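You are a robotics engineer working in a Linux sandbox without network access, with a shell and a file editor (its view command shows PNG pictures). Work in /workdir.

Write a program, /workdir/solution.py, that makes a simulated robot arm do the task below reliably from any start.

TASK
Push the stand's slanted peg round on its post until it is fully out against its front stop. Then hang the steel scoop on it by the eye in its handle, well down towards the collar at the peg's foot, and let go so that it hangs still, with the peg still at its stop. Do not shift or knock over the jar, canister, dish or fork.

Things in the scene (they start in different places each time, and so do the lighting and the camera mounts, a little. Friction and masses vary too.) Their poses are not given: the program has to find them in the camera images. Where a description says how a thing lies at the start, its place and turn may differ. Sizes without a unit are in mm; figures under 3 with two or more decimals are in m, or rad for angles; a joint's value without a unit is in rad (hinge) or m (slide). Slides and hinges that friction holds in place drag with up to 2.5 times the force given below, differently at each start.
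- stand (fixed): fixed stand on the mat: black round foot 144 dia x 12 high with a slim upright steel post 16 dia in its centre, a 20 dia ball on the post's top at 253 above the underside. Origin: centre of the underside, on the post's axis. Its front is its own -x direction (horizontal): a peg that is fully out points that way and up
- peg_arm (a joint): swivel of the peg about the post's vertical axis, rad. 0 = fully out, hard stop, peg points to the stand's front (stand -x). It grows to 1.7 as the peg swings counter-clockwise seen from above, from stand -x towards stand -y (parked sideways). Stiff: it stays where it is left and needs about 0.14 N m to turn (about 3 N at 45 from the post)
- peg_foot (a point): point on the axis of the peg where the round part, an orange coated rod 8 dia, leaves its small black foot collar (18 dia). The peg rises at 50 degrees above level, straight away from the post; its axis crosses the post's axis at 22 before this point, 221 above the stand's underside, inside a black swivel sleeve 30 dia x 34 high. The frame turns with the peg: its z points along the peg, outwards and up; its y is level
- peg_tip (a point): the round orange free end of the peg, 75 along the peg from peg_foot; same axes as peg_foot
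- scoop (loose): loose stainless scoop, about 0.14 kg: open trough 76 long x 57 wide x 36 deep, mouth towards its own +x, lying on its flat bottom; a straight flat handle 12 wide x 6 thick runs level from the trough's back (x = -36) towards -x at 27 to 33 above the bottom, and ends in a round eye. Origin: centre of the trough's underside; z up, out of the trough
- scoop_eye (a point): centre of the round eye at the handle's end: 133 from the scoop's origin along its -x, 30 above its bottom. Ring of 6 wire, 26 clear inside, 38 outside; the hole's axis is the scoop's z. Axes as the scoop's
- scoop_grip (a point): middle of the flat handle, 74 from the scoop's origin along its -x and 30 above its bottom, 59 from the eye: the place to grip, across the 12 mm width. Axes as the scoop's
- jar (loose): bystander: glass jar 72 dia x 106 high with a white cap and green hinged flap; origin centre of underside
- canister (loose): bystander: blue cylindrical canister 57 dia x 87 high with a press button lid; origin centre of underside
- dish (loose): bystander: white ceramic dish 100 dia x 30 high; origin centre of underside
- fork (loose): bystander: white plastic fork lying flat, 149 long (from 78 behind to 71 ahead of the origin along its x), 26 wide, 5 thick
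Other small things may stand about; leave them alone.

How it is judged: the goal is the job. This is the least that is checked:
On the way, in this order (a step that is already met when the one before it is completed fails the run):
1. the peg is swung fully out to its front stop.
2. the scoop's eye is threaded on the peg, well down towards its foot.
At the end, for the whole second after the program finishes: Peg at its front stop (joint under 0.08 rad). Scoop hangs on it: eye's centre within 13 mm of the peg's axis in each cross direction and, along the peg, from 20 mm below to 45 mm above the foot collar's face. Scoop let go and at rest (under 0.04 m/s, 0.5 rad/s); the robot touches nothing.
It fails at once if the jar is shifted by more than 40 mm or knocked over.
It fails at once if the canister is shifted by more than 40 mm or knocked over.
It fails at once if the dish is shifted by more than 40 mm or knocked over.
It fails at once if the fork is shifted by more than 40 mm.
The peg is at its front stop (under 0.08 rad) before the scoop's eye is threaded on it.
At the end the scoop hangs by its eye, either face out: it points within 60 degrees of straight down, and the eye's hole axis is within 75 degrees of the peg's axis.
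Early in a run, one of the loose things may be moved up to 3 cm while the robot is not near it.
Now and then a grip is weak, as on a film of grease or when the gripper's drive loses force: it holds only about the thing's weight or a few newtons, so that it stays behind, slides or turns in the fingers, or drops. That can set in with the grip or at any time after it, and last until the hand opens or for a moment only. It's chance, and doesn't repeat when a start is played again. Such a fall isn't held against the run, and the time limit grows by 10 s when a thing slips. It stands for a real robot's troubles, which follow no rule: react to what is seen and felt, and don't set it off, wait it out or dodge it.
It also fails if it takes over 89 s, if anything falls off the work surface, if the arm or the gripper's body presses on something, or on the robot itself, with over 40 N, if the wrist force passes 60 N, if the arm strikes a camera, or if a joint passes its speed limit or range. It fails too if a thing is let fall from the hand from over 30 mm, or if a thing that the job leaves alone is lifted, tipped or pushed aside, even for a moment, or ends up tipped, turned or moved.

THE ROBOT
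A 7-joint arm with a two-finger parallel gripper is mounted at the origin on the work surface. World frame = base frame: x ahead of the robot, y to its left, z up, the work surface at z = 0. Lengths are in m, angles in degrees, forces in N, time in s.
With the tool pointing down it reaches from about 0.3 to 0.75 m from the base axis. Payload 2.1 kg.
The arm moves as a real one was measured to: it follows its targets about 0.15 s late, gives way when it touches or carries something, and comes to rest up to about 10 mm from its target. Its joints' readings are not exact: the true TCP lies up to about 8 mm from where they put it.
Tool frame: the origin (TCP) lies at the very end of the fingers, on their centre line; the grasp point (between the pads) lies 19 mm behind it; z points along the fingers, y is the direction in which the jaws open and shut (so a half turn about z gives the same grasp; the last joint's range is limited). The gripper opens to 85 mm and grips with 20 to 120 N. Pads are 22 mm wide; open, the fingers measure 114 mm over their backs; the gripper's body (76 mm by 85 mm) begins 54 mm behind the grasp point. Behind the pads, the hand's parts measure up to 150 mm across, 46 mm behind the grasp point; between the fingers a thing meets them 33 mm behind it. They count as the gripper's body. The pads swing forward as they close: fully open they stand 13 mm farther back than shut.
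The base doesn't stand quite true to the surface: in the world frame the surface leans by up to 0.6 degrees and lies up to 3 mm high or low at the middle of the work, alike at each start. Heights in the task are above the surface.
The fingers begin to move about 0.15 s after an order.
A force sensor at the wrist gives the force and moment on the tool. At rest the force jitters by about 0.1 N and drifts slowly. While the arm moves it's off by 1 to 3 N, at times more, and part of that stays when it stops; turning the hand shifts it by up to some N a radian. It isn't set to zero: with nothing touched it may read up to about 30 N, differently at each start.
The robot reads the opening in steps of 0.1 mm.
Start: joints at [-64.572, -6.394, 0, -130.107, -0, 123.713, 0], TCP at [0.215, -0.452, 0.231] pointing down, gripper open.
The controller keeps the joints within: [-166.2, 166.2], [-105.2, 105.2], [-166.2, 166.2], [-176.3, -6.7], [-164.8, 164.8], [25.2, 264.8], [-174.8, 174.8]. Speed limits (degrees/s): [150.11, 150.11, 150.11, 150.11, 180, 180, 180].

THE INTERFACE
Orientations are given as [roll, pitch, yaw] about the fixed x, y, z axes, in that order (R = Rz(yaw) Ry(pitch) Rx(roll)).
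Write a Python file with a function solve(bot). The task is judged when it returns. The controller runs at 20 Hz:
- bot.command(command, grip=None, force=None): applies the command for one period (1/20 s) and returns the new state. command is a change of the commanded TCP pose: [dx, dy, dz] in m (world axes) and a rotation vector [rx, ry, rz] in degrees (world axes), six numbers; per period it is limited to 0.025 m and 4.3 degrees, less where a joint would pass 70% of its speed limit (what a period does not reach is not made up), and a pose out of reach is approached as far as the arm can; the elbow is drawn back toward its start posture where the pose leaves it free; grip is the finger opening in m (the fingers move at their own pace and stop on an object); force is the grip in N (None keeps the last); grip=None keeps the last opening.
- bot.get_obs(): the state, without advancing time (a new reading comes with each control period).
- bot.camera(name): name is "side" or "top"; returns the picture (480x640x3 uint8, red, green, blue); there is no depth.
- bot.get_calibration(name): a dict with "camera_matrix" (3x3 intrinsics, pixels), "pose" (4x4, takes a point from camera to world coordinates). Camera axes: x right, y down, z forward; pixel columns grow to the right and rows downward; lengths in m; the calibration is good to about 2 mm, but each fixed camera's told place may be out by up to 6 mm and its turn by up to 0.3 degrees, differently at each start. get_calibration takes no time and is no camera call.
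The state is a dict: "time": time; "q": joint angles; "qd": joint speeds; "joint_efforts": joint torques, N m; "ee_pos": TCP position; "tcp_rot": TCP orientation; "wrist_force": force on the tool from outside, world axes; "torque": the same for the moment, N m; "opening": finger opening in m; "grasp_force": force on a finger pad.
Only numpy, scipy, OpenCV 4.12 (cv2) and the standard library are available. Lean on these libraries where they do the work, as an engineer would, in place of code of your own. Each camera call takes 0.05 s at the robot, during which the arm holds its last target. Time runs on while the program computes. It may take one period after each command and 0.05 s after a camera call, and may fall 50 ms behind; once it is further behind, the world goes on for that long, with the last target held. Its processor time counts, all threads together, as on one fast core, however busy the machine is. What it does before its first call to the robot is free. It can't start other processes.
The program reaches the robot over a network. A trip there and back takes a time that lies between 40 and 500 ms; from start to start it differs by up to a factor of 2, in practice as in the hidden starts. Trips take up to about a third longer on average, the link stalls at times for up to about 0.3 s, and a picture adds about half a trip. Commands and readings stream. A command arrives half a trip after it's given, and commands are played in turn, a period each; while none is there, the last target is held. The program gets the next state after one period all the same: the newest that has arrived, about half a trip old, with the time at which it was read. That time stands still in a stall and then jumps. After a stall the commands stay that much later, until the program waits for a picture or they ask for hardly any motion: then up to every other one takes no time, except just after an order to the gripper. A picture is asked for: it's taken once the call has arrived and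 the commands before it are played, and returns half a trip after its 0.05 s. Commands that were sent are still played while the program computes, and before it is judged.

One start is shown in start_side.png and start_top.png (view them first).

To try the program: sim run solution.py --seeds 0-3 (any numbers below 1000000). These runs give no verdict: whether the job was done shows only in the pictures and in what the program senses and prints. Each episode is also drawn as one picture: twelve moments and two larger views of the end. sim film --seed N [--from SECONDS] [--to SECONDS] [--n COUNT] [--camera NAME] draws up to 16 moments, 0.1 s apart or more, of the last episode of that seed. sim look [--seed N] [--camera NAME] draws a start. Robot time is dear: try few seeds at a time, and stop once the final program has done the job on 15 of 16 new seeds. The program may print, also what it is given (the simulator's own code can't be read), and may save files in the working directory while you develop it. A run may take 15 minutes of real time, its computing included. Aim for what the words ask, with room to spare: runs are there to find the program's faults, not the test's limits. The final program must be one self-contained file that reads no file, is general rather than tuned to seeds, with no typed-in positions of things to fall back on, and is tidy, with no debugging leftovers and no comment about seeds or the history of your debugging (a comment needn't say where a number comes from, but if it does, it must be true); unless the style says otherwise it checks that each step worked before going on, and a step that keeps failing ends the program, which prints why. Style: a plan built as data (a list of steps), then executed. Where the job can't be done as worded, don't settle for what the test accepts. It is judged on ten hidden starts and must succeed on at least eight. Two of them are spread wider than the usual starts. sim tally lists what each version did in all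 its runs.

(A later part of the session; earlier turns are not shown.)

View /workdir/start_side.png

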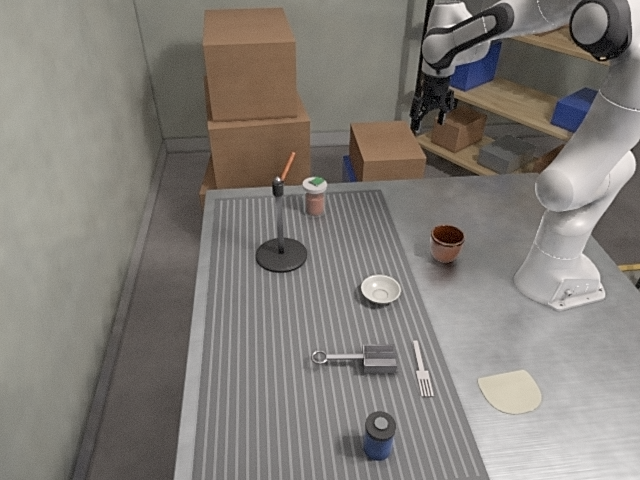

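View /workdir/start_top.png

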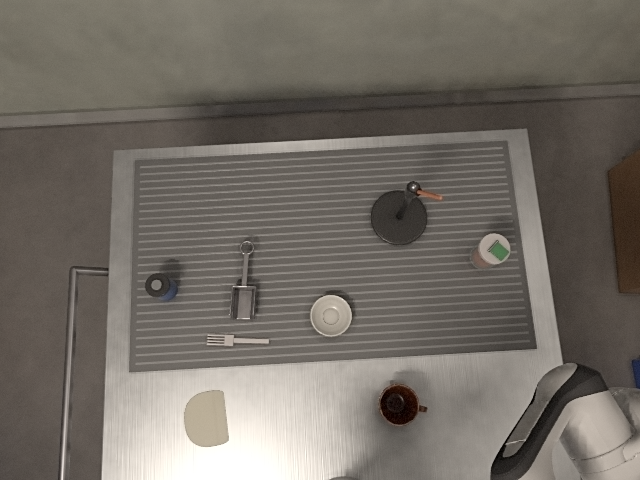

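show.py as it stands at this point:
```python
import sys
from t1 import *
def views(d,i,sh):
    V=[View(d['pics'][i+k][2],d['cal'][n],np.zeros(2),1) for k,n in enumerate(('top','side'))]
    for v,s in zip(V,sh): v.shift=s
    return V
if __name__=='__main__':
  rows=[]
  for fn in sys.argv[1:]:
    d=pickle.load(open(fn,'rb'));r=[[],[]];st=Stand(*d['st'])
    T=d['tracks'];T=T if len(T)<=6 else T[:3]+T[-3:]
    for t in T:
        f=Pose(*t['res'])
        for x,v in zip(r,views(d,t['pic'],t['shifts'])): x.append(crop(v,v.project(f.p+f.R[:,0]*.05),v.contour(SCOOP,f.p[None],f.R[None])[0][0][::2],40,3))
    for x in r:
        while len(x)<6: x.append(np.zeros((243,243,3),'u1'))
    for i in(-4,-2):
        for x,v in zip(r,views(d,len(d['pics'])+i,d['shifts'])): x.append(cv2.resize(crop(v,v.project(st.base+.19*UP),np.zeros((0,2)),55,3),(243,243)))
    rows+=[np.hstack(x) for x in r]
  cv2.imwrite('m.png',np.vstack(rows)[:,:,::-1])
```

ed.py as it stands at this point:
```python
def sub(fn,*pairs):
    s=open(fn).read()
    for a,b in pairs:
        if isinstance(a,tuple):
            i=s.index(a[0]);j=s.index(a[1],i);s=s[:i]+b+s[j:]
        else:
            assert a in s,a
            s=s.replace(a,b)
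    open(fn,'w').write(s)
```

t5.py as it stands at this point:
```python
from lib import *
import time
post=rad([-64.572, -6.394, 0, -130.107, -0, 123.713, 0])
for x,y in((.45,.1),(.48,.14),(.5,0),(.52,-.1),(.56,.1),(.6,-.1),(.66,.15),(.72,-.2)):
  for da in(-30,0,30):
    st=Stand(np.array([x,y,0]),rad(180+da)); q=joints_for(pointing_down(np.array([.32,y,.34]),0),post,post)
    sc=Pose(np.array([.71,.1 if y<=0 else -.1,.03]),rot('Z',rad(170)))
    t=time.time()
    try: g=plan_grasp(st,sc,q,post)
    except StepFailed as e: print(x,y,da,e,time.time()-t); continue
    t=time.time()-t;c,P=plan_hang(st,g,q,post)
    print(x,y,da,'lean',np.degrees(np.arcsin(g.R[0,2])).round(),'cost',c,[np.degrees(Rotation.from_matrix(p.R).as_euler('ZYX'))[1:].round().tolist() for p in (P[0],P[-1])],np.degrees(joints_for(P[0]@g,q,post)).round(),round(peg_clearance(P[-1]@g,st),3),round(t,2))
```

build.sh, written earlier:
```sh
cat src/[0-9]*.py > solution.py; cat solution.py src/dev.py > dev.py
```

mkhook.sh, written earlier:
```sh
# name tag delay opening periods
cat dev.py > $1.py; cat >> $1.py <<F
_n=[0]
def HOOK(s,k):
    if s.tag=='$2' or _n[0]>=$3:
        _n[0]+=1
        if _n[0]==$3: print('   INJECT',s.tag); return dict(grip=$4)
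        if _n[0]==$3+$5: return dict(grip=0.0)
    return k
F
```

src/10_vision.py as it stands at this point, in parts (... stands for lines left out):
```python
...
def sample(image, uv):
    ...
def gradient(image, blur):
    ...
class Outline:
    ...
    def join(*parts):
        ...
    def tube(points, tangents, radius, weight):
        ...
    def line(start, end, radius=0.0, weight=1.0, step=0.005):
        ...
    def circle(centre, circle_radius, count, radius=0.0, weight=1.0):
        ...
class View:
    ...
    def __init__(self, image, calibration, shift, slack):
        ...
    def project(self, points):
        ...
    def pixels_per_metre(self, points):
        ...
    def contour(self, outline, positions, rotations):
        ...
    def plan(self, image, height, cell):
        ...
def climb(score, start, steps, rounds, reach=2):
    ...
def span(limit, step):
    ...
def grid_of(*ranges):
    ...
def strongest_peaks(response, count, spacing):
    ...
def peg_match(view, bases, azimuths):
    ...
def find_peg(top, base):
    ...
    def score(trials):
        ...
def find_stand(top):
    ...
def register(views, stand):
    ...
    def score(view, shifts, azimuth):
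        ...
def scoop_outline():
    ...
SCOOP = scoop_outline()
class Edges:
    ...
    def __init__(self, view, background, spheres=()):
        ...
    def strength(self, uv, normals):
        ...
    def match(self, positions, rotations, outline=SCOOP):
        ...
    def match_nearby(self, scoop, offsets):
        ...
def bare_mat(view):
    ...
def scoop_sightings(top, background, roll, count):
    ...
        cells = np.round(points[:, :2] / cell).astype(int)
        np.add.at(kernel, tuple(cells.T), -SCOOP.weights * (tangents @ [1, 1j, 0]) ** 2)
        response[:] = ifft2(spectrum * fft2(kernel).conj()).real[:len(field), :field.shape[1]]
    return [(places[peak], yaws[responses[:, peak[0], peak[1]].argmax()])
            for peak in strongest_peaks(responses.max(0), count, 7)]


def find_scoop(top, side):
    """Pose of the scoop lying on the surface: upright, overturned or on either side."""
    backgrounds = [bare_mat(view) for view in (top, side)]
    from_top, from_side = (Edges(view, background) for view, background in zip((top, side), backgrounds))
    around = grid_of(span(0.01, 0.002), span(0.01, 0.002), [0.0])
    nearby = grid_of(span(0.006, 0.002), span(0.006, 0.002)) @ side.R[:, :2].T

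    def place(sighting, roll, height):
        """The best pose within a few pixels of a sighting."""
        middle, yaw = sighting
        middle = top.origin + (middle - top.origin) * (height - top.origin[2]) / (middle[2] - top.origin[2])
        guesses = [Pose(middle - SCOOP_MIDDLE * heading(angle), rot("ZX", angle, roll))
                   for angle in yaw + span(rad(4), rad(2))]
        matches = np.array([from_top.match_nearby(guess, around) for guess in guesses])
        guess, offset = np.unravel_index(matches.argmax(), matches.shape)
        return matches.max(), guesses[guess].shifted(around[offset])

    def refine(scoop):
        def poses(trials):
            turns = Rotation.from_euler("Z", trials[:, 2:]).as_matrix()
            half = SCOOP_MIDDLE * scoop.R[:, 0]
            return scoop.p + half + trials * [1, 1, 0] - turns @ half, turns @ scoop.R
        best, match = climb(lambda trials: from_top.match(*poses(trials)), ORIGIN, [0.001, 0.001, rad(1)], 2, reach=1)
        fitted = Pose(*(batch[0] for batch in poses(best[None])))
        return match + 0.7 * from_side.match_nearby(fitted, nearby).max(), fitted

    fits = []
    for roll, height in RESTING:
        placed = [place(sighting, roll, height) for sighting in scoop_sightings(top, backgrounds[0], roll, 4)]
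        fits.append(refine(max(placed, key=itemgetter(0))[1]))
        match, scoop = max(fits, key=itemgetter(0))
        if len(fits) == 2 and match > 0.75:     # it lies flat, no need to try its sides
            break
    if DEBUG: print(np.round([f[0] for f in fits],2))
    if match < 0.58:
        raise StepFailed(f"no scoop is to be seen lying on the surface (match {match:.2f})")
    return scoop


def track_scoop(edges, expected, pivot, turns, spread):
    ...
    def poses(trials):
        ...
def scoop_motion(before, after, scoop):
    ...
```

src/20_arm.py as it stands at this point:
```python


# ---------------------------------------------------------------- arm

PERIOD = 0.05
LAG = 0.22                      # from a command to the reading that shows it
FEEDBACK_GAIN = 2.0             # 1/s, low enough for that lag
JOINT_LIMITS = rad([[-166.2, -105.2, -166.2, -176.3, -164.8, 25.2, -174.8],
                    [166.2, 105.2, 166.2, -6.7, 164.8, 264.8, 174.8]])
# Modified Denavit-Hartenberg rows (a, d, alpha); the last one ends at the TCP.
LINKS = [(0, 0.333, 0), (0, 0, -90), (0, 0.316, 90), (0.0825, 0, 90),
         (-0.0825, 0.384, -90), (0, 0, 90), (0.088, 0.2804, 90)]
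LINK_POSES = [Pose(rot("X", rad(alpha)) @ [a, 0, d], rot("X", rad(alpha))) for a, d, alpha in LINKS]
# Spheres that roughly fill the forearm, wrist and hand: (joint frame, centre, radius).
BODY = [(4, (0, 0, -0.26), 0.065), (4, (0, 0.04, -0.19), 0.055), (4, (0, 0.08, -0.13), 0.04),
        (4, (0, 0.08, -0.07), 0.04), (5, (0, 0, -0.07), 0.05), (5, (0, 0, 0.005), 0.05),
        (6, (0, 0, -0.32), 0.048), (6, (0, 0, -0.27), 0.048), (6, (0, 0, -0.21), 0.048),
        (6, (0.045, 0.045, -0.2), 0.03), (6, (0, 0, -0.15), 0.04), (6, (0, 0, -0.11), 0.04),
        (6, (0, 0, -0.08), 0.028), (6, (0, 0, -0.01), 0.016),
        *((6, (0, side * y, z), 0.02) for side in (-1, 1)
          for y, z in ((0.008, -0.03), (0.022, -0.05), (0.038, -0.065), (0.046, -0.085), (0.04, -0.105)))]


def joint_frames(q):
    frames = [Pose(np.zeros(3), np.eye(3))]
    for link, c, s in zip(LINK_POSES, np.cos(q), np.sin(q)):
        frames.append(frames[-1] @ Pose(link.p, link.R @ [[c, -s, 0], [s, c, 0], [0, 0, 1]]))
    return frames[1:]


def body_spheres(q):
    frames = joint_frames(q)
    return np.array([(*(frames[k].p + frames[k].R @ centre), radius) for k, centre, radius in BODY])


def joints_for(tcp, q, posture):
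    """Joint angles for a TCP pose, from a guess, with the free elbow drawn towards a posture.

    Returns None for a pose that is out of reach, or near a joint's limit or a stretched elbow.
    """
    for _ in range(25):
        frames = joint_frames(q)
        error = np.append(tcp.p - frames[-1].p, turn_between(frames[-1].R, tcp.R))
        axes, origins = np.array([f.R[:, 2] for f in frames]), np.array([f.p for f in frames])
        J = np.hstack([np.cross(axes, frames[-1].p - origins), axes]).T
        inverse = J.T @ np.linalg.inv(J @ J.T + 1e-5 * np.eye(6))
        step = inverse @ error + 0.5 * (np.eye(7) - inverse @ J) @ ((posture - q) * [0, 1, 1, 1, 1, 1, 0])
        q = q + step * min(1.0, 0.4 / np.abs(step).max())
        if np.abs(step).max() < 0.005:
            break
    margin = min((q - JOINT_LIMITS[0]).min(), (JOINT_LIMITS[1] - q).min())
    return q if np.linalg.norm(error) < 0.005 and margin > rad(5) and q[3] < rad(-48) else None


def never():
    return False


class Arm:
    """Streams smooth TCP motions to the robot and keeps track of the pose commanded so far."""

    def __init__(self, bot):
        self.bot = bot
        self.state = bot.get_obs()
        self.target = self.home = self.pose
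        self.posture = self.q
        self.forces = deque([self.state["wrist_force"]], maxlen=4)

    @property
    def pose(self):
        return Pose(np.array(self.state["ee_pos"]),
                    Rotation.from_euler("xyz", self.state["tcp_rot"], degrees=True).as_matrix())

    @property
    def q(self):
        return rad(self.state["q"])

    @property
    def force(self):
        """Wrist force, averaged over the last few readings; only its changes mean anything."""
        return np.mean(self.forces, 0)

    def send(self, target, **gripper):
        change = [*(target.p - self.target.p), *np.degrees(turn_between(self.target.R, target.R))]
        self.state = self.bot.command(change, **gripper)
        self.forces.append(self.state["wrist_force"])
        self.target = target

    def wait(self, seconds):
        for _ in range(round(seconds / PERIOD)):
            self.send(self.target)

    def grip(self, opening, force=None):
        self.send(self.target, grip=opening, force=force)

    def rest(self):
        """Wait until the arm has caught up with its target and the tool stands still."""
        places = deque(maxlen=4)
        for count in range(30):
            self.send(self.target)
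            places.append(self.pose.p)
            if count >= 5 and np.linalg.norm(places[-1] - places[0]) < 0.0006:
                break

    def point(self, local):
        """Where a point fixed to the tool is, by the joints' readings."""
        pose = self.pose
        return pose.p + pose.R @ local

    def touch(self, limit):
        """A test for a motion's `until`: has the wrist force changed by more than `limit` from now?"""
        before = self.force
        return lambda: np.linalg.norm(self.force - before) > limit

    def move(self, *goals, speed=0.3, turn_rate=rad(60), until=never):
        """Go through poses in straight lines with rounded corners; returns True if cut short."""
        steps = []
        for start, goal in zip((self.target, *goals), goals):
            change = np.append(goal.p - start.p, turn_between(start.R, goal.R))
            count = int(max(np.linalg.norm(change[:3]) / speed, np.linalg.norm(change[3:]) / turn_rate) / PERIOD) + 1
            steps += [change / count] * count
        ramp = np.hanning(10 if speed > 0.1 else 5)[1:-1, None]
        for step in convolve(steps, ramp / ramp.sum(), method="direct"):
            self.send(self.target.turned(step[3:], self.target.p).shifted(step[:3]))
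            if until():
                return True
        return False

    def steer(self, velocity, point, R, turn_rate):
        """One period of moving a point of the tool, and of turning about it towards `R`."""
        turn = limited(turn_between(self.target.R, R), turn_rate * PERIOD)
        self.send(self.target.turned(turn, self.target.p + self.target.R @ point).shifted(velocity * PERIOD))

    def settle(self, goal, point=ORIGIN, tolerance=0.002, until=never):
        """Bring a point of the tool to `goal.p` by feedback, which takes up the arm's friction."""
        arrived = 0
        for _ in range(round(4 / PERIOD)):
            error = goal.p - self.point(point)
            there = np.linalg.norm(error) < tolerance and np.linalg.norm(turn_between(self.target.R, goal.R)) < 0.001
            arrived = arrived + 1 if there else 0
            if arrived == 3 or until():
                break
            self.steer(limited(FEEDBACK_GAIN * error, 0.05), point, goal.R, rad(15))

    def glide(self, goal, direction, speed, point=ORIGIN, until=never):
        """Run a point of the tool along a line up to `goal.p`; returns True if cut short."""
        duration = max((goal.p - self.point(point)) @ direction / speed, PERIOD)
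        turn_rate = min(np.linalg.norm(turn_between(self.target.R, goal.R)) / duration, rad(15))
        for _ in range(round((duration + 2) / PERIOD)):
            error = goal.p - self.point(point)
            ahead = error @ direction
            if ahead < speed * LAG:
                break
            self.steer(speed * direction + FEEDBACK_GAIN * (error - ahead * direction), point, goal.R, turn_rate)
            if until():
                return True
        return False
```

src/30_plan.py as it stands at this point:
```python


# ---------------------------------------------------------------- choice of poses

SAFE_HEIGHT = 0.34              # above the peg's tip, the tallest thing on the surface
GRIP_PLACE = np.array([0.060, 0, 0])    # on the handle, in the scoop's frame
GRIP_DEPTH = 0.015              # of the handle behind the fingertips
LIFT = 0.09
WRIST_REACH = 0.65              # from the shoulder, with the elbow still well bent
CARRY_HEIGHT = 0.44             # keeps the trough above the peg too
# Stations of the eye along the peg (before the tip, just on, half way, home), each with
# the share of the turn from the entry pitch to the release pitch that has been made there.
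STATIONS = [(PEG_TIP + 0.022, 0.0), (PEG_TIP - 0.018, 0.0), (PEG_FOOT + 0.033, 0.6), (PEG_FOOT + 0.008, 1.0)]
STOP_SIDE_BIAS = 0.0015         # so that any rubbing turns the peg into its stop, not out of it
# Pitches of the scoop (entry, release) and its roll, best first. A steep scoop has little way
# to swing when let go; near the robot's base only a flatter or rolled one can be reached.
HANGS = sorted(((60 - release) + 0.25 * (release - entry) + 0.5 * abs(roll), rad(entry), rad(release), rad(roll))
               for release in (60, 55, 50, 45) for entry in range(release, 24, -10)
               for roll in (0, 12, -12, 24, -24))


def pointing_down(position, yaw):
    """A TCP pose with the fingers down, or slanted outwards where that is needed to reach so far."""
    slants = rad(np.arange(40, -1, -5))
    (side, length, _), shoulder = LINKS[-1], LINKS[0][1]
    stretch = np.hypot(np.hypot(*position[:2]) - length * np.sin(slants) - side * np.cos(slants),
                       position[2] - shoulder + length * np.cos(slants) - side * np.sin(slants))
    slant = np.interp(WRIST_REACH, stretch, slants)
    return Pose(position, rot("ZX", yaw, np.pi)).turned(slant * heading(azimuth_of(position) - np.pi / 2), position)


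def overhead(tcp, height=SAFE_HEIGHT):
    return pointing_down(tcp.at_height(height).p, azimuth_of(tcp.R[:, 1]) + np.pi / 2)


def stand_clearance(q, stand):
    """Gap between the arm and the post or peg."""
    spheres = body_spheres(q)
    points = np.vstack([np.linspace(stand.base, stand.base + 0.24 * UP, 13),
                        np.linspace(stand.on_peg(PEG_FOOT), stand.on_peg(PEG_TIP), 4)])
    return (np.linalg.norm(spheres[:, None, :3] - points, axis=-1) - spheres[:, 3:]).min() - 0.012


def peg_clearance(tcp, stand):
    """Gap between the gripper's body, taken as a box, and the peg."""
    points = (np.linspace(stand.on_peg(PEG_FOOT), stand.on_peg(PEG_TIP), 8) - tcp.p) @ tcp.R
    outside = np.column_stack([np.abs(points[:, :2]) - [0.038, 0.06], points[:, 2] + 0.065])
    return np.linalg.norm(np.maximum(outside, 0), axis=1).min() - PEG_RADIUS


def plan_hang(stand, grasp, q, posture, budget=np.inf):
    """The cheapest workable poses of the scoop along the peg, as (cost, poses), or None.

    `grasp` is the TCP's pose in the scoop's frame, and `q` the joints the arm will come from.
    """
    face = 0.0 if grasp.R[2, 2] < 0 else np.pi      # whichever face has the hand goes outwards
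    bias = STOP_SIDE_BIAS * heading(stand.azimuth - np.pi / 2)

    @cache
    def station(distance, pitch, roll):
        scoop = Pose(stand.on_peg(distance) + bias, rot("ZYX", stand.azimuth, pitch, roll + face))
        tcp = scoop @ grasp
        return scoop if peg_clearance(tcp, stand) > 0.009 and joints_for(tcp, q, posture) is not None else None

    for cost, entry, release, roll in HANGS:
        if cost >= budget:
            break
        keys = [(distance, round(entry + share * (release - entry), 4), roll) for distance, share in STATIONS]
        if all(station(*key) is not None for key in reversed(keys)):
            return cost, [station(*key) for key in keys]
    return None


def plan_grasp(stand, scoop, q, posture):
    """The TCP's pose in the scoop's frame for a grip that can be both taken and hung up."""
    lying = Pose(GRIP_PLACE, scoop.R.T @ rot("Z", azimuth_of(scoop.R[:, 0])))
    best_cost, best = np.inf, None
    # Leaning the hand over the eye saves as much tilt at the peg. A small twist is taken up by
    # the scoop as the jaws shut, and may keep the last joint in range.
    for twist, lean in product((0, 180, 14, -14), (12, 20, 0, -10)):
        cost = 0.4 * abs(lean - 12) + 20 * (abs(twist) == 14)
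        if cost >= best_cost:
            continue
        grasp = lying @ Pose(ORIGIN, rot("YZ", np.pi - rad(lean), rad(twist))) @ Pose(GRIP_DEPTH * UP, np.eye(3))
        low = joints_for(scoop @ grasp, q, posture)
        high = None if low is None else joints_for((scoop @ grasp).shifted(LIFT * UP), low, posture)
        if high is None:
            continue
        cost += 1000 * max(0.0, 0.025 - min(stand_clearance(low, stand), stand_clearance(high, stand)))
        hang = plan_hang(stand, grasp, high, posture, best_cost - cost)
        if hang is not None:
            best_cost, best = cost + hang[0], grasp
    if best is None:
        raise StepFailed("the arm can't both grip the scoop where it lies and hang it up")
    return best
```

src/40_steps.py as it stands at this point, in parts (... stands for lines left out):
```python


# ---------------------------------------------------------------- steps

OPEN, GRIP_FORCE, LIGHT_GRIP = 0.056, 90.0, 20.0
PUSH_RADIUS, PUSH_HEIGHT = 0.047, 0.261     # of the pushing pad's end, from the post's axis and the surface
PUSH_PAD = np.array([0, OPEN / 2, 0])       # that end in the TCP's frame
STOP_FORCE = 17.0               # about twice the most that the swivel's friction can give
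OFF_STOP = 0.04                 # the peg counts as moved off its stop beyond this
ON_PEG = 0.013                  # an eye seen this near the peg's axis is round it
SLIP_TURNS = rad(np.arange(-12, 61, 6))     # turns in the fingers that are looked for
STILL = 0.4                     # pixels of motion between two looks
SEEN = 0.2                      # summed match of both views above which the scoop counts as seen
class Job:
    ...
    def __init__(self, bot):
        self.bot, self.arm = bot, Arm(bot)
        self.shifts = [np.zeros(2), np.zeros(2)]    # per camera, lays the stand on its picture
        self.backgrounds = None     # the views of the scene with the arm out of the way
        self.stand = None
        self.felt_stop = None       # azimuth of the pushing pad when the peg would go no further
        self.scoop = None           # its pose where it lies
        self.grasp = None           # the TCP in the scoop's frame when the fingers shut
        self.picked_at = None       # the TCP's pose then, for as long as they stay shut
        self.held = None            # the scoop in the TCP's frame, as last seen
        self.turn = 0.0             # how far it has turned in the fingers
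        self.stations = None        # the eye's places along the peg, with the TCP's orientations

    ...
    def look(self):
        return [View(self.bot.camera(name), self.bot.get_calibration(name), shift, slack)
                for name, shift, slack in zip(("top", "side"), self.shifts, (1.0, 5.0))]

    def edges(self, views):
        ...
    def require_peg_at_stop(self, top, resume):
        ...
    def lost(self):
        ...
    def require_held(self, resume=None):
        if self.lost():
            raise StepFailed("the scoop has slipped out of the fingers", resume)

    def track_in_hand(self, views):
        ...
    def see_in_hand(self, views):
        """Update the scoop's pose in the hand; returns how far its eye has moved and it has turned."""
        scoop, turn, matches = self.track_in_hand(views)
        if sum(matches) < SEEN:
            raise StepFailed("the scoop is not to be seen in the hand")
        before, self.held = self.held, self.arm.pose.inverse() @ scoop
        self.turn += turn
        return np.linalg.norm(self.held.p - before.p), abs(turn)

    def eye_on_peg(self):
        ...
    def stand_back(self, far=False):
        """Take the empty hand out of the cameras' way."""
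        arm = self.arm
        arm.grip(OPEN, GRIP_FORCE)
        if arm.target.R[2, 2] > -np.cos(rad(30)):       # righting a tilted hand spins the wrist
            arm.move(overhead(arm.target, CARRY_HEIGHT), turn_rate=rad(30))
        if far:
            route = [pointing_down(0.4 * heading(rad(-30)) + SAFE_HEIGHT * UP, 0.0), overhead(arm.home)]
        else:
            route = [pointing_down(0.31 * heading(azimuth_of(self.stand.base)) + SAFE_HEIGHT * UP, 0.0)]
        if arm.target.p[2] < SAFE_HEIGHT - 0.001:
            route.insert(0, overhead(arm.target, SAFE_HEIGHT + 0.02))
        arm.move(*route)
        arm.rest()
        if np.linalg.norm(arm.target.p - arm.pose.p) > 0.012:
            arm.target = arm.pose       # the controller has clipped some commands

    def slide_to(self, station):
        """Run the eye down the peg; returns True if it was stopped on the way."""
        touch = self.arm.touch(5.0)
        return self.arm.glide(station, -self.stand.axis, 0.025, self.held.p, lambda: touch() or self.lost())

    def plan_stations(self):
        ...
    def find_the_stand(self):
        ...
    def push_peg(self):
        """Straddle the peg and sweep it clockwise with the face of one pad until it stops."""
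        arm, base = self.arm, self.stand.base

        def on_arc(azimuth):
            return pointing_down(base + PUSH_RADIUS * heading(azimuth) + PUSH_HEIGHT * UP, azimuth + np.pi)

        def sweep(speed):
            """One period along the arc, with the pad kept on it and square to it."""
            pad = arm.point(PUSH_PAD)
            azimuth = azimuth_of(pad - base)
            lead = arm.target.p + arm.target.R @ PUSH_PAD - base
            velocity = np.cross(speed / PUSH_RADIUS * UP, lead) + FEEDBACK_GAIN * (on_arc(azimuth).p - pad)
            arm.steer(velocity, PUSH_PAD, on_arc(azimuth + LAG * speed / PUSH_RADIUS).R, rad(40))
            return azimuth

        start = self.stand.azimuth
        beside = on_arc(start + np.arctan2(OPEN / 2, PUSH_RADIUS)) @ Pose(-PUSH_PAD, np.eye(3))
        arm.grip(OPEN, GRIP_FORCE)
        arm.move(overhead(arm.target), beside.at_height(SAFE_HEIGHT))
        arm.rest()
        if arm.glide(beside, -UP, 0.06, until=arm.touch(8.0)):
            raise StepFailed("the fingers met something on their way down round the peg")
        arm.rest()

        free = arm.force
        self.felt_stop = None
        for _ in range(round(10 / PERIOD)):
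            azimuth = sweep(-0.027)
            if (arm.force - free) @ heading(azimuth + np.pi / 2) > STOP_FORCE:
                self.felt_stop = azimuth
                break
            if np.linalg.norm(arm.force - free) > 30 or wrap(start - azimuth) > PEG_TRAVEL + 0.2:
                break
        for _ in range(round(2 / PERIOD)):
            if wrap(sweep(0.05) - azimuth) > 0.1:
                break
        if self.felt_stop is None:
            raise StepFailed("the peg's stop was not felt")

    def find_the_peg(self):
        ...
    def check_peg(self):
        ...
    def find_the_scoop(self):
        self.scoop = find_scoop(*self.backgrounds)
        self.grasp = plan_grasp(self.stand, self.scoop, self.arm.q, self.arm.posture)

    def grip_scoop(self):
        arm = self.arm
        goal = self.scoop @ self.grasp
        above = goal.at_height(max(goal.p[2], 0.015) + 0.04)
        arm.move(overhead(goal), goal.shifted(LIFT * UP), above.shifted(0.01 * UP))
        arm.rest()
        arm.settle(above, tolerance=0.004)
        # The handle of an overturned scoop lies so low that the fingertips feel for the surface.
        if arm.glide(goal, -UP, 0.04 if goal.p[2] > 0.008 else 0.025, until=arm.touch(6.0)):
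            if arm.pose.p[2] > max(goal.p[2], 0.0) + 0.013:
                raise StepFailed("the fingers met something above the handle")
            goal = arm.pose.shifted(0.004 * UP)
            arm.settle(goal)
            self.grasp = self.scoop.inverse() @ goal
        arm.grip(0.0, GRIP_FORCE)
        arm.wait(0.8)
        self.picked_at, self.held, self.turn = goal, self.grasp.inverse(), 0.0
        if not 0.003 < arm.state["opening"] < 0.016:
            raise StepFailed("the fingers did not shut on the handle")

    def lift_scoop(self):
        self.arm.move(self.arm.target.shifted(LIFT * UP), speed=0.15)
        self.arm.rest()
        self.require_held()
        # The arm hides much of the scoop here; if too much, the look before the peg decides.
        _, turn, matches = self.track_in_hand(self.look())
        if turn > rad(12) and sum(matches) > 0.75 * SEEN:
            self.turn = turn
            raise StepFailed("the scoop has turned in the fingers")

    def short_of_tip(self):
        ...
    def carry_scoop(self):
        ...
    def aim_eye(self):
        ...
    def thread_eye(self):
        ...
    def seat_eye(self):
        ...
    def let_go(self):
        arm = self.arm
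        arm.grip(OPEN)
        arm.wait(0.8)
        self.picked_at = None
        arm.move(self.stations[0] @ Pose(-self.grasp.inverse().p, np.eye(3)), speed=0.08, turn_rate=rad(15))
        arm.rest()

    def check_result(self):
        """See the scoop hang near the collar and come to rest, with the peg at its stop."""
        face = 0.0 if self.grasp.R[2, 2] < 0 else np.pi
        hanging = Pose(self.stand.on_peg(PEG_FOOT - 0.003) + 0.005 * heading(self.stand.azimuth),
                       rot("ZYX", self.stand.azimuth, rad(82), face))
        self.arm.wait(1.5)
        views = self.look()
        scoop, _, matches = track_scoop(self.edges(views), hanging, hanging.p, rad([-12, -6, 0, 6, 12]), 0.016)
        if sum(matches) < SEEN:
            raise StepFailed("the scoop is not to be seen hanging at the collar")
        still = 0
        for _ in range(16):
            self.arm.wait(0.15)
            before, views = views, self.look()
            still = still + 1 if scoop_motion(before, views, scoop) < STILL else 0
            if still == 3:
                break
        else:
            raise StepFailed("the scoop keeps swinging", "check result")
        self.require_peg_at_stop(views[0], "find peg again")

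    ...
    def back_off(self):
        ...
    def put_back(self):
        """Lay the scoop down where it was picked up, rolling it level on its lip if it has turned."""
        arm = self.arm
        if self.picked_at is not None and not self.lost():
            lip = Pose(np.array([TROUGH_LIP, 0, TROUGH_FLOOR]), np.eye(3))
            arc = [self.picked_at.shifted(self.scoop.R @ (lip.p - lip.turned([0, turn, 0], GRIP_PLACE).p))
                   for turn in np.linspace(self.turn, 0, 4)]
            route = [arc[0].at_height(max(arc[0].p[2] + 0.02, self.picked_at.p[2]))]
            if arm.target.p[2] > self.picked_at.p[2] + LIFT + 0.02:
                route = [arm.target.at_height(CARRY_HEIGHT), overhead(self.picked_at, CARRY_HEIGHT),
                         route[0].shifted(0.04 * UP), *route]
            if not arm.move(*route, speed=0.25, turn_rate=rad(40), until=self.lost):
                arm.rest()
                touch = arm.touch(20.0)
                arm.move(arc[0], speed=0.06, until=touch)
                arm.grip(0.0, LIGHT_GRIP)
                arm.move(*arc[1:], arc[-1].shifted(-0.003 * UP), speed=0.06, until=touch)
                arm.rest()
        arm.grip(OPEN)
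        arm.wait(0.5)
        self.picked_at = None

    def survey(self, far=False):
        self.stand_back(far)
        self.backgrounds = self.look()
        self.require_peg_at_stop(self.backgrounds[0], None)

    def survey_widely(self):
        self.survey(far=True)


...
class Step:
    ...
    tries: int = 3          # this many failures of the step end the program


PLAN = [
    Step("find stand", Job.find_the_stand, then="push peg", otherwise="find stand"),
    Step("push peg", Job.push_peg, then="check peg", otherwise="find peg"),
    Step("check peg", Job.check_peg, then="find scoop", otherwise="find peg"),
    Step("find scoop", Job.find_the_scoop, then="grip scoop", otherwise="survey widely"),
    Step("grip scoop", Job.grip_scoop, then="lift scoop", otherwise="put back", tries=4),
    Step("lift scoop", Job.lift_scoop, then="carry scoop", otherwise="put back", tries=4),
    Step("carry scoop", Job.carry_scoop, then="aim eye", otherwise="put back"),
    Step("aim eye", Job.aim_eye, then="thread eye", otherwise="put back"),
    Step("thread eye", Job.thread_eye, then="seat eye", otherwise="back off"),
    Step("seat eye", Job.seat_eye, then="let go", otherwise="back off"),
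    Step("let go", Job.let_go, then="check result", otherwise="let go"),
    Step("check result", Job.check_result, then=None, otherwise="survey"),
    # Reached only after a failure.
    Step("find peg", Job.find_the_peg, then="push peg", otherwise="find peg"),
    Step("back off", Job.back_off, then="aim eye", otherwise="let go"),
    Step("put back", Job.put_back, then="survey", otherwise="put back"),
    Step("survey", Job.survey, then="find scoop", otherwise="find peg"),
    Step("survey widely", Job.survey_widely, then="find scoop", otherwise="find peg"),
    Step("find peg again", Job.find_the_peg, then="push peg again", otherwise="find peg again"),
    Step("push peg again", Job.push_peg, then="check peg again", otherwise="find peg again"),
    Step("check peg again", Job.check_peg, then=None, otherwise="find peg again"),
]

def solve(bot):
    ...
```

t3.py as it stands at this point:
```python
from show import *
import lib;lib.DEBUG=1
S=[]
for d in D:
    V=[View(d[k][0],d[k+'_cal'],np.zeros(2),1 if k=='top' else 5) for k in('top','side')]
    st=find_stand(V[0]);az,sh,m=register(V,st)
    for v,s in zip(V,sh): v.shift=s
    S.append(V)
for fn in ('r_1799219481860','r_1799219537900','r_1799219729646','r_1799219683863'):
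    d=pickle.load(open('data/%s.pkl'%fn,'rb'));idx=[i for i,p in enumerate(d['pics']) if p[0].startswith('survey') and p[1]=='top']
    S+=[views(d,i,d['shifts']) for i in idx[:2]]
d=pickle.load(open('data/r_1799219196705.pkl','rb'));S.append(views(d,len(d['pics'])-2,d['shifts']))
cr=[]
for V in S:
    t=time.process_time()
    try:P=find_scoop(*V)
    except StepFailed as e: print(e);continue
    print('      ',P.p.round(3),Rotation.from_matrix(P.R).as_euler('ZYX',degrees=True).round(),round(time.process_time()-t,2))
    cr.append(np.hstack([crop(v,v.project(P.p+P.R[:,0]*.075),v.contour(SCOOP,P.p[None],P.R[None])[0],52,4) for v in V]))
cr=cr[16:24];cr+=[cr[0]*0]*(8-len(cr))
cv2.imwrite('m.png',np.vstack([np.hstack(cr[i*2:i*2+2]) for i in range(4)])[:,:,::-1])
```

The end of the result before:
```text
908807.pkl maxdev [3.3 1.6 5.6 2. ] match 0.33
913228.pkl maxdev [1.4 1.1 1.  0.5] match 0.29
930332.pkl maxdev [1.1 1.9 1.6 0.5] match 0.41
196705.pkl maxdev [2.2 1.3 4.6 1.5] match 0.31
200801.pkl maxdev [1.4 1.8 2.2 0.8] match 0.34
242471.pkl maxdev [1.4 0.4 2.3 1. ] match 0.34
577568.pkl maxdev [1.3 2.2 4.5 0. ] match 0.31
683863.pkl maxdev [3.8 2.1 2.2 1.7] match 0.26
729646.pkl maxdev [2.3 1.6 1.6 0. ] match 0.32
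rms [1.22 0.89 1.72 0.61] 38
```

```bash
cd /workdir; cat > t9.py <<'E'
from show import *
d=pickle.load(open('data/r_1799219481860.pkl','rb'));idx=[i for i,p in enumerate(d['pics']) if p[0].startswith('survey') and p[1]=='top']
for i in idx[:2]:
  V=views(d,i,d['shifts']);B=[bare_mat(v) for v in V];E=[Edges(v,b) for v,b in zip(V,B)]
  for roll,h in RESTING: print(roll,[(p[:2].round(2).tolist(),round(np.degrees(y))) for p,y in scoop_sightings(V[0],B[0],roll,8)])
  off=grid_of(span(.03,.002),span(.03,.002),[0.]);R=[]
  for yaw in range(-4,12):
    P=Pose(np.array([.377,.27,.0285]),rot('ZX',rad(yaw),-np.pi/2));m=E[0].match_nearby(P,off);R.append((m.max(),P.shifted(off[m.argmax()])))
  m,P=max(R,key=itemgetter(0));print(m,P.p,E[1].match_nearby(P,grid_of(span(.006,.002),span(.006,.002))@V[1].R[:,:2].T).max())
cv2.imwrite('m.png',np.hstack([crop(v,v.project(P.p+P.R[:,0]*.075),v.contour(SCOOP,P.p[None],P.R[None])[0],52,5) for v in V])[:,:,::-1])
E
python t9.py
```

View /workdir/m.png

```text
0.0 [([0.55, 0.21], 162), ([0.29, 0.13], 18), ([0.45, 0.27], 0), ([0.28, 0.06], 324), ([0.32, 0.1], 54), ([0.4, 0.16], 90), ([0.58, 0.43], 0), ([0.58, 0.45], 12)]
3.141592653589793 [([0.55, 0.21], 162), ([0.29, 0.13], 18), ([0.28, 0.06], 324), ([0.32, 0.1], 54), ([0.45, 0.27], 0), ([0.4, 0.16], 90), ([0.58, 0.43], 0), ([0.58, 0.45], 12)]
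1.5707963267948966 [([0.39, 0.19], 96), ([0.39, 0.17], 90), ([0.27, 0.11], 48), ([0.37, 0.2], 108), ([0.45, 0.27], 6), ([0.36, 0.16], 300), ([0.34, 0.17], 300), ([0.3, 0.12], 18)]
-1.5707963267948966 [([0.39, 0.16], 270), ([0.27, 0.1], 222), ([0.38, 0.18], 102), ([0.24, 0.08], 144), ([0.45, 0.28], 12), ([0.4, 0.2], 90), ([0.46, 0.26], 6), ([0.49, 0.25], 186)]
0.3006845269655546 [0.377  0.268  0.0285] 0.4836168180693944
0.0 [([0.55, 0.21], 162), ([0.45, 0.27], 0), ([0.58, 0.45], 12), ([0.58, 0.43], 0), ([0.49, 0.24], 180), ([0.4, 0.17], 90), ([0.48, 0.36], 252), ([0.4, 0.13], 90)]
3.141592653589793 [([0.55, 0.21], 162), ([0.45, 0.27], 0), ([0.58, 0.45], 12), ([0.58, 0.43], 0), ([0.49, 0.24], 180), ([0.4, 0.17], 90), ([0.48, 0.36], 252), ([0.4, 0.13], 90)]
1.5707963267948966 [([0.39, 0.17], 90), ([0.39, 0.19], 96), ([0.45, 0.27], 6), ([0.37, 0.2], 108), ([0.4, 0.13], 84), ([0.4, 0.1], 270), ([0.39, 0.24], 96), ([0.36, 0.25], 108)]
-1.5707963267948966 [([0.39, 0.16], 270), ([0.38, 0.18], 102), ([0.45, 0.28], 12), ([0.46, 0.26], 6), ([0.4, 0.19], 90), ([0.39, 0.11], 264), ([0.49, 0.25], 186), ([0.49, 0.27], 6)]
0.3006096431010951 [0.377  0.268  0.0285] 0.4884868674108605
```

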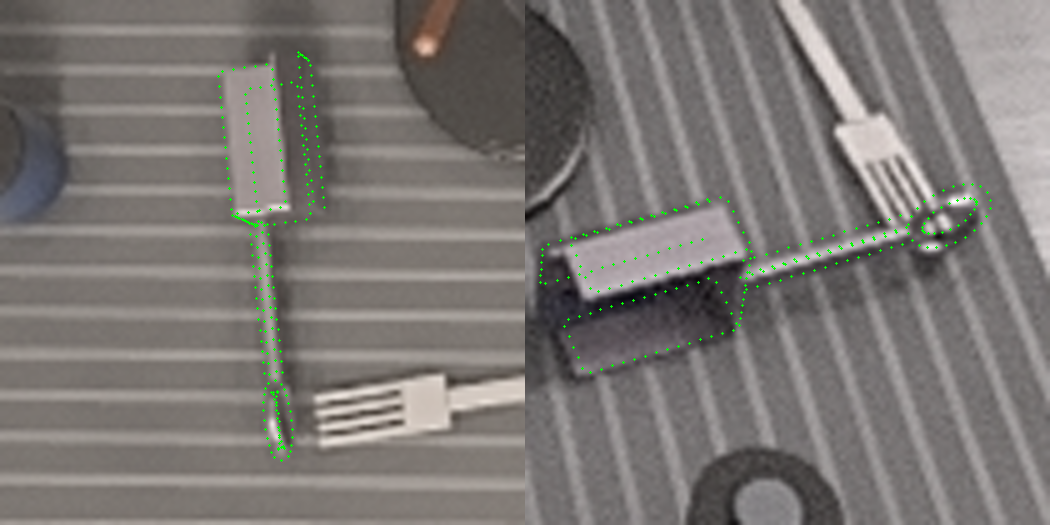

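```bash
cd /workdir; python - <<'E'
from ed import sub
sub('src/10_vision.py',
("def find_scoop(top, side):\n    \"\"\"Pose of the scoop lying on the surface: upright, overturned or on either side.\"\"\"","def find_scoop(top, side, ways):\n    \"\"\"Pose of the scoop lying on the surface in one of the given ways (see RESTING).\"\"\""),
("        return matches.max(), guesses[guess].shifted(around[offset])\n","        scoop = guesses[guess].shifted(around[offset])\n        return matches.max() + 0.7 * from_side.match_nearby(scoop, nearby).max(), scoop\n"),
(("    fits = []\n    for roll, height in RESTING","    if match < 0.58"),'''    fits = []
    for roll, height in ways:
        placed = [place(sighting, roll, height) for sighting in scoop_sightings(top, backgrounds[0], roll, 8)]
        fits.append(refine(max(placed, key=itemgetter(0))[1]))
    match, scoop = max(fits, key=itemgetter(0))
'''),("match < 0.58","match < 0.56"))
sub('src/20_arm.py',
(("        places = deque","    def point"),'''        self.wait(0.15)
        places = {}     # by time of reading, as readings repeat while the network stalls
        for _ in range(30):
            self.send(self.target)
            places[self.state["time"]] = self.pose.p
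            recent = list(places.values())[-4:]
            if len(recent) == 4 and np.linalg.norm(recent[-1] - recent[0]) < 0.0006:
                break

'''))
sub('src/30_plan.py',
(("HANGS = ","\n\ndef pointing_down"),'''HANGS = sorted((abs(60 - release) + 0.25 * (release - entry) + 0.5 * abs(roll), rad(entry), rad(release), rad(roll))
               for release in range(45, 71, 5) for entry in range(min(release, 60), 24, -10)
               for roll in (0, 12, -12, 24, -24))
'''),
("def stand_clearance(q, stand):\n    \"\"\"Gap between the arm and the post or peg.\"\"\"\n    spheres = body_spheres(q)\n",
'''def stand_clearance(stand, tcp, q, posture):
    """Least gap between the arm and the stand as the TCP rises from a pose, and the joints above it."""
    spheres = []
    for pose in (tcp, tcp.shifted(0.5 * LIFT * UP), tcp.shifted(LIFT * UP), overhead(tcp, 0.22)):
        q = joints_for(pose, q, posture)
        if q is None:
            return -np.inf, None
        spheres.extend(body_spheres(q))
    spheres = np.array(spheres)
'''),(".min() - 0.012\n",".min() - 0.012, q\n"),
(("        low = joints_for(scoop @ grasp","        hang = plan_hang(stand, grasp"),'''        gap, above = stand_clearance(stand, scoop @ grasp, q, posture)
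        if gap < 0.005:
            continue
        cost += 1000 * max(0.0, 0.025 - gap)
'''),("grasp, high, posture","grasp, above, posture"),("(12, 20, 0, -10)","(12, 20, 0, -10, -20)"),
("    lying = Pose(GRIP_PLACE","    lying = Pose(GRIP_PLACE"))
sub('src/40_steps.py',
("OPEN, GRIP_FORCE, LIGHT_GRIP = 0.056, 90.0, 20.0","OPEN, GRIP_FORCE = 0.056, 60.0"),
("                arm.grip(0.0, LIGHT_GRIP)\n",""),("touch = arm.touch(20.0)","touch = arm.touch(25.0)"),("arc[-1].shifted(-0.003 * UP)","arc[-1].shifted(-0.008 * UP)"),
("        self.grasp = None  ","        self.tumbled = False        # whether it may lie otherwise than on its bottom\n        self.grasp = None  "),
("""        return [View(self.bot.camera(name), self.bot.get_calibration(name), shift, slack)
                for name, shift, slack in zip(("top", "side"), self.shifts, (1.0, 5.0))]
""","""        views = [View(self.bot.camera(name), self.bot.get_calibration(name), shift, slack)
                 for name, shift, slack in zip(("top", "side"), self.shifts, (1.0, 5.0))]
        self.arm.state = self.bot.get_obs()
        return views
"""),
("        if self.lost():\n            raise","        if self.lost():\n            self.tumbled = True\n            raise"),
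("""        self.scoop = find_scoop(*self.backgrounds)
""","""        self.scoop = find_scoop(*self.backgrounds, RESTING if self.tumbled else RESTING[:1])
        if abs(self.scoop.R[2, 2]) < 0.5:
            raise StepFailed("the scoop lies on its side", "right scoop")
"""),
("        arm.move(overhead(goal), goal.shifted(LIFT * UP), above.shifted(0.01 * UP))\n        arm.rest()\n        arm.settle(above, tolerance=0.004)\n","        self.come_down_to(above)\n"),
("    def slide_to(","""    def come_down_to(self, goal):
        self.arm.move(overhead(goal), goal.shifted(0.05 * UP), goal.shifted(0.01 * UP))
        self.arm.rest()
        self.arm.settle(goal, tolerance=0.004)

    def slide_to("""),
(("        arm.grip(0.0, GRIP_FORCE)\n        arm.wait(0.8)","    def lift_scoop"),'''        arm.grip(0.0, GRIP_FORCE)
        arm.wait(0.8)
        if not 0.003 < arm.state["opening"] < 0.016:
            raise StepFailed("the fingers did not shut on the handle")
        if arm.state["grasp_force"] < 0.5 * GRIP_FORCE:
            raise StepFailed("the grip is weak")
        self.picked_at, self.held, self.turn = goal, self.grasp.inverse(), 0.0

'''),
("""        arm.grip(OPEN)
        arm.wait(0.8)
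        self.picked_at = None
""","""        arm.grip(OPEN)
        arm.wait(0.8)
        self.picked_at, self.tumbled = None, True
"""),
("""        if sum(matches) < SEEN:
            raise StepFailed("the scoop is not to be seen hanging""","""        if sum(matches) < 1.5 * SEEN:
            raise StepFailed("the scoop is not to be seen hanging"""),
("        arm = self.arm\n        if self.picked_at is not None and not self.lost():","        arm = self.arm\n        if self.picked_at is not None and not self.lost():"),
("                arm.rest()\n        arm.grip(OPEN)\n","                arm.rest()\n        self.tumbled |= self.lost()\n        arm.grip(OPEN)\n"),
("    def survey(self",'''    def right_scoop(self):
        """Tip a scoop that lies on its side onto its bottom, by a push on its upper rim."""
        arm, opening = self.arm, self.scoop.R[:, 2]
        rim = self.scoop.p + self.scoop.R @ [(TROUGH_BACK + WALL_END) / 2, 0, TROUGH_RIM]
        yaw = wrap(2 * azimuth_of(opening)) / 2
        start, end = (pointing_down(rim + way * opening, yaw).at_height(0.041) for way in (0.035, -0.03))
        if min(stand_clearance(self.stand, pose, arm.q, arm.posture)[0] for pose in (start, end)) < 0.005:
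            raise StepFailed("the scoop lies where the arm can't tip it over")
        arm.grip(0.0, GRIP_FORCE)
        self.come_down_to(start.shifted(0.02 * UP))
        if arm.glide(start, -UP, 0.04, until=arm.touch(6.0)) or arm.glide(end, -opening, 0.05, until=arm.touch(8.0)):
            raise StepFailed("the fingers met something firm beside the scoop")
        arm.move(arm.target.shifted(0.06 * UP))

    def survey(self'''),
("        self.survey(far=True)","        self.tumbled = True\n        self.survey(far=True)"),
('''    Step("survey", Job''','''    Step("right scoop", Job.right_scoop, then="survey", otherwise="survey", tries=2),
    Step("survey", Job'''),
('otherwise="survey widely"),','otherwise="survey widely", tries=4),'))
sub('t3.py',("find_scoop(*V)","find_scoop(*V,RESTING)"))
E
python t3.py | tail -9; python t5.py | cut -c1-90
sh build.sh; sh mkhook.sh h1 "lift scoop" 14 0.0135 3; sh mkhook.sh h2 "lift scoop" 12 0.0116 3;  sh mkhook.sh h3 "thread eye" 45 0.02 6
(sim run h1.py --seeds 7 > o1; sim run h2.py --seeds 11,12 > o2; sim run h3.py --seeds 13 >o3); cat o1 o2 o3 | grep -v motion
```

```text
       [ 0.654 -0.162  0.03 ] [158.   0.   0.] 1.1
       [0.376 0.267 0.028] [  8.   0. -90.] 1.15
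       [0.375 0.267 0.028] [  8.   0. -90.] 1.14
       [0.73  0.056 0.028] [175.   0. -90.] 1.29
       [0.731 0.056 0.028] [175.   0. -90.] 1.16
       [ 0.475 -0.047  0.03 ] [-72.   0.   0.] 1.2
       [ 0.468 -0.046  0.03 ] [-73.   0.   0.] 1.8
       [0.835 0.05  0.03 ] [-140.    0.    0.] 1.2
no scoop is to be seen lying on the surface (match 0.46)
0.45 0.1 -30 lean 12.0 cost 0.0 [[60.0, -0.0], [60.0, -0.0]] [  25.  -37.   19. -165.  -50
0.45 0.1 0 lean 12.0 cost 14.5 [[50.0, 24.0], [60.0, 24.0]] [  22.  -49.   18. -170.  -37.
0.45 0.1 30 lean 20.0 cost 12.0 [[60.0, -24.0], [60.0, -24.0]] [   3.  -43.  -18. -167.   
0.48 0.14 -30 lean 12.0 cost 0.0 [[60.0, -0.0], [60.0, -0.0]] [  28.  -25.   17. -155.  -5
0.48 0.14 0 lean 12.0 cost 8.5 [[50.0, 12.0], [60.0, 12.0]] [  16.  -45.   18. -170.  -32.
0.48 0.14 30 lean 12.0 cost 12.0 [[60.0, -24.0], [60.0, -24.0]] [  12.  -39.  -20. -167.  
0.5 0 -30 lean 12.0 cost 2.5 [[50.0, 0.0], [60.0, -0.0]] [   1.  -42.   18. -168.  -31.  1
0.5 0 0 lean 12.0 cost 19.5 [[45.0, 24.0], [55.0, 24.0]] [  -3.  -48.   17. -171.  -30.  1
0.5 0 30 lean 12.0 cost 2.5 [[50.0, 0.0], [60.0, 0.0]] [  -1.  -43.  -18. -168.   31.  150
0.52 -0.1 -30 lean 12.0 cost 2.5 [[50.0, 0.0], [60.0, -0.0]] [ -18.  -41.   18. -171.  -21
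0.52 -0.1 0 lean 20.0 cost 2.5 [[50.0, 0.0], [60.0, 0.0]] [ -10.  -40.   -6. -168.   10.  
0.52 -0.1 30 lean 12.0 cost 0.0 [[60.0, 0.0], [60.0, 0.0]] [ -18.  -25.  -17. -156.   60. 
0.56 0.1 -30 lean 12.0 cost 0.0 [[60.0, -0.0], [60.0, -0.0]] [  18.  -18.   13. -150.  -65
0.56 0.1 0 lean 12.0 cost 2.5 [[50.0, 0.0], [60.0, 0.0]] [   1.  -33.   14. -168.  -13.  1
0.56 0.1 30 lean 12.0 cost 0.0 [[60.0, 0.0], [60.0, 0.0]] [  44.  -38.  -46. -169.   15.  
0.6 -0.1 -30 lean 12.0 cost 0.0 [[60.0, -0.0], [60.0, -0.0]] [ -56.  -33.   56. -162.  -16
0.6 -0.1 0 lean 12.0 cost 0.0 [[60.0, 0.0], [60.0, 0.0]] [  23.  -24.  -39. -167.   -1.  1
0.6 -0.1 30 lean 12.0 cost 0.0 [[60.0, 0.0], [60.0, 0.0]] [ -19.  -12.   -9. -144.   68.  
0.66 0.15 -30 lean 12.0 cost 0.0 [[60.0, -0.0], [60.0, -0.0]] [  31.    1.   -0. -129.  -6
0.66 0.15 0 lean 12.0 cost 0.0 [[60.0, 0.0], [60.0, 0.0]] [ -52.  -21.   69. -154.   -9.  
0.66 0.15 30 lean 12.0 cost 0.0 [[60.0, 0.0], [60.0, 0.0]] [  80.  -25.  -72. -152.   13. 
0.72 -0.2 -30 lean 12.0 cost 0.0 [[60.0, -0.0], [60.0, -0.0]] [-111.  -20.   97. -140.  -1
0.72 -0.2 0 lean 12.0 cost 0.0 [[60.0, 0.0], [60.0, 0.0]] [ -15.    3.    0. -129.   87.  
0.72 -0.2 30 lean 12.0 cost 0.0 [[60.0, 0.0], [60.0, 0.0]] [ -42.   13.   11. -115.   62. 
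seed 7: ran (56.03 s, 2.0 s of it while the program computed)
  peaks (forces smoothed over 0.04 s; joint_speed as a share of its limit): {'wrist_N': 21.59, 'joint_speed': 0.47}
  printed:
      0.2 find stand [ 0.5   -0.092] az 218.0 felt None sh [[0.0, 0.0], [0.0, 0.0]]
      12.4 check peg [ 0.5   -0.092] az 170.0 felt 174 sh [[0.1, -0.5], [-1.6, -1.4]]
      12.4 find scoop [0.709 0.119 0.03 ] [178.   0.   0.] lean 12
       INJECT lift scoop
    20.8 s, lift scoop: the scoop has slipped out of the fingers
      24.9 find scoop [0.731 0.099 0.03 ] [178.   0.   0.] lean 12
         track lift scoop d [ 0.1 -2.  -2. ] turn 0.5 [0.11 0.29] peg [-215.2  250.2]
      37.1 carry scoop [[40.0, -24.0], [60.0, -24.0]] q [  -3.  -51.  -22. -166.   15.  136.  -30.]
         track aim eye d [ 4.6  0.8 13.9] turn 5.0 [0.23 0.3 ] peg [144.4  10.6]
         track aim eye d [ 2.6 -0.6 -1.1] turn 0.0 [0.22 0.32] peg [117.9   2.8]
      41.6 aim eye 
         track thread eye d [ 2.4 -0.3  1.2] turn 0.0 [0.11 0.3 ] peg [49.   3.4]
      48.7 seat eye [25.1  9.5]
         track check result d [ 6.  -4.1 -3.7] turn -7.0 [0.28 0.26] peg [15.4  7.1]
      54.7 check result 
    Done: the scoop hangs on the peg, and the peg is at its stop.
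    /workdir/data/r_1799220232797.pkl
seed 7 drawn, picture: /workdir/pics/film_32_7.png
1 run
seed 11: ran (47.7 s, 1.07 s of it while the program computed)
  peaks (forces smoothed over 0.04 s; joint_speed as a share of its limit): {'wrist_N': 26.35, 'joint_speed': 0.39}
  printed:
      0.3 find stand [0.654 0.138] az 223.8 felt None sh [[0.0, 0.0], [0.0, 0.0]]
      14.2 check peg [0.654 0.138] az 161.5 felt 164 sh [[0.0, -1.1], [-6.4, -4.0]]
      14.2 find scoop [ 0.652 -0.234  0.03 ] [140.   0.   0.] lean 12
       INJECT lift scoop
         track lift scoop d [ 0.6  5.  -8.9] turn 1.0 [0.01 0.2 ] peg [-169.5  358.2]
      26.6 carry scoop [[60.0, 0.0], [60.0, 0.0]] q [ -18.  -15.   41. -142.  -58.  154.   92.]
         track aim eye d [ 8.5  4.  11.2] turn 0.0 [0.09 0.22] peg [139.7  16.5]
         track aim eye d [-2.8 -0.1 -2.6] turn 0.0 [0.08 0.28] peg [117.5   3.9]
      32.6 aim eye 
         track thread eye d [ 2.8 -0.3  4.6] turn 1.5 [0.11 0.24] peg [57.4  3.8]
      40.1 seat eye [23.3  9.1]
         track check result d [ 9.7 -2.1 -2.8] turn -5.5 [0.34 0.3 ] peg [13.6  9.4]
      46.3 check result 
    Done: the scoop hangs on the peg, and the peg is at its stop.
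    /workdir/data/r_1799220401067.pkl
seed 12: ran (73.88 s, 1.82 s of it while the program computed)
  peaks (forces smoothed over 0.04 s; joint_speed as a share of its limit): {'wrist_N': 22.59, 'joint_speed': 0.39}
  printed:
      0.3 find stand [ 0.556 -0.202] az 223.5 felt None sh [[0.0, 0.0], [0.0, 0.0]]
      12.3 check peg [ 0.556 -0.202] az 173.3 felt 193 sh [[1.5, -1.8], [0.0, -6.0]]
      12.3 find scoop [0.589 0.196 0.03 ] [148.   0.   0.] lean 12
       INJECT lift scoop
         track lift scoop d [-1.7 -4.7 -7. ] turn 0.5 [0.01 0.31] peg [-89.2 414.7]
      25.0 carry scoop [[60.0, 0.0], [60.0, 0.0]] q [   3.  -36.  -38. -169.  -17.  180.  -12.]
         track aim eye d [11.9 -2.7  0.1] turn 0.0 [0.07 0.32] peg [124.8  19.9]
         track aim eye d [-1.3  2.7  2.8] turn 1.5 [0.08 0.35] peg [119.5   1.8]
         track aim eye d [-4.6 -4.2  0.9] turn 0.0 [0.07 0.35] peg [120.8   7.2]
         track aim eye d [ 7.3  6.8 -2.3] turn 0.0 [0.06 0.35] peg [114.    8.7]
    32.8 s, aim eye: the eye's place does not settle
      43.9 find scoop [0.584 0.197 0.03 ] [148.   0.   0.] lean 12
         track lift scoop d [-6.4 -2.8 -6.6] turn -2.5 [0.01 0.36] peg [-87.1 411.2]
      56.4 carry scoop [[60.0, 0.0], [60.0, 0.0]] q [   3.  -37.  -38. -169.  -18.  179.  -12.]
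         track aim eye d [ 6.4 -4.8  2.7] turn 0.0 [0.06 0.33] peg [128.8  16.4]
         track aim eye d [-1.3 -0.6 -0.3] turn 0.0 [0.05 0.32] peg [116.8   2.9]
      59.2 aim eye 
         track thread eye d [0.6 1.6 0. ] turn 0.0 [0.07 0.31] peg [51.9  0.9]
      66.4 seat eye [25.5  6.4]
         track check result d [16.6  2.4 -7.7] turn -6.0 [0.25 0.3 ] peg [ 5.4 11.3]
      72.5 check result 
    Done: the scoop hangs on the peg, and the peg is at its stop.
    /workdir/data/r_1799220475322.pkl
seed 11 drawn, picture: /workdir/pics/film_34_11.png
seed 12 drawn, picture: /workdir/pics/film_34_12.png
2 run
seed 13: ran (37.84 s, 0.7 s of it while the program computed)
  peaks (forces smoothed over 0.04 s; joint_speed as a share of its limit): {'wrist_N': 20.72, 'joint_speed': 0.53}
  printed:
      0.2 find stand [ 0.608 -0.142] az 245.8 felt None sh [[0.0, 0.0], [0.0, 0.0]]
      13.4 check peg [ 0.608 -0.142] az 170.0 felt 182 sh [[0.4, 0.0], [3.1, -3.5]]
      13.4 find scoop [ 0.683 -0.008  0.03 ] [159.   0.   0.] lean 12
         track lift scoop d [ 2.6 -5.4  0.6] turn -1.0 [0.04 0.39] peg [-120.4  154. ]
      24.7 carry scoop [[60.0, 0.0], [60.0, 0.0]] q [  -5.  -31.  -10. -163.   -6.  177.   -0.]
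         track aim eye d [ 8.9 -3.9  4.9] turn 0.0 [0.13 0.29] peg [129.   18.4]
         track aim eye d [-1.3 -0.9  1.6] turn 1.0 [0.17 0.26] peg [118.7   2.7]
      27.6 aim eye 
       INJECT thread eye
    30.9 s, thread eye: the scoop has slipped out of the fingers
         track check result d [ 8.2 -0.3 -2.6] turn -5.0 [0.31 0.3 ] peg [14.8  8.2]
      36.5 check result 
    Done: the scoop hangs on the peg, and the peg is at its stop.
    /workdir/data/r_1799220606612.pkl
seed 13 drawn, picture: /workdir/pics/film_35_13.png
1 run
```

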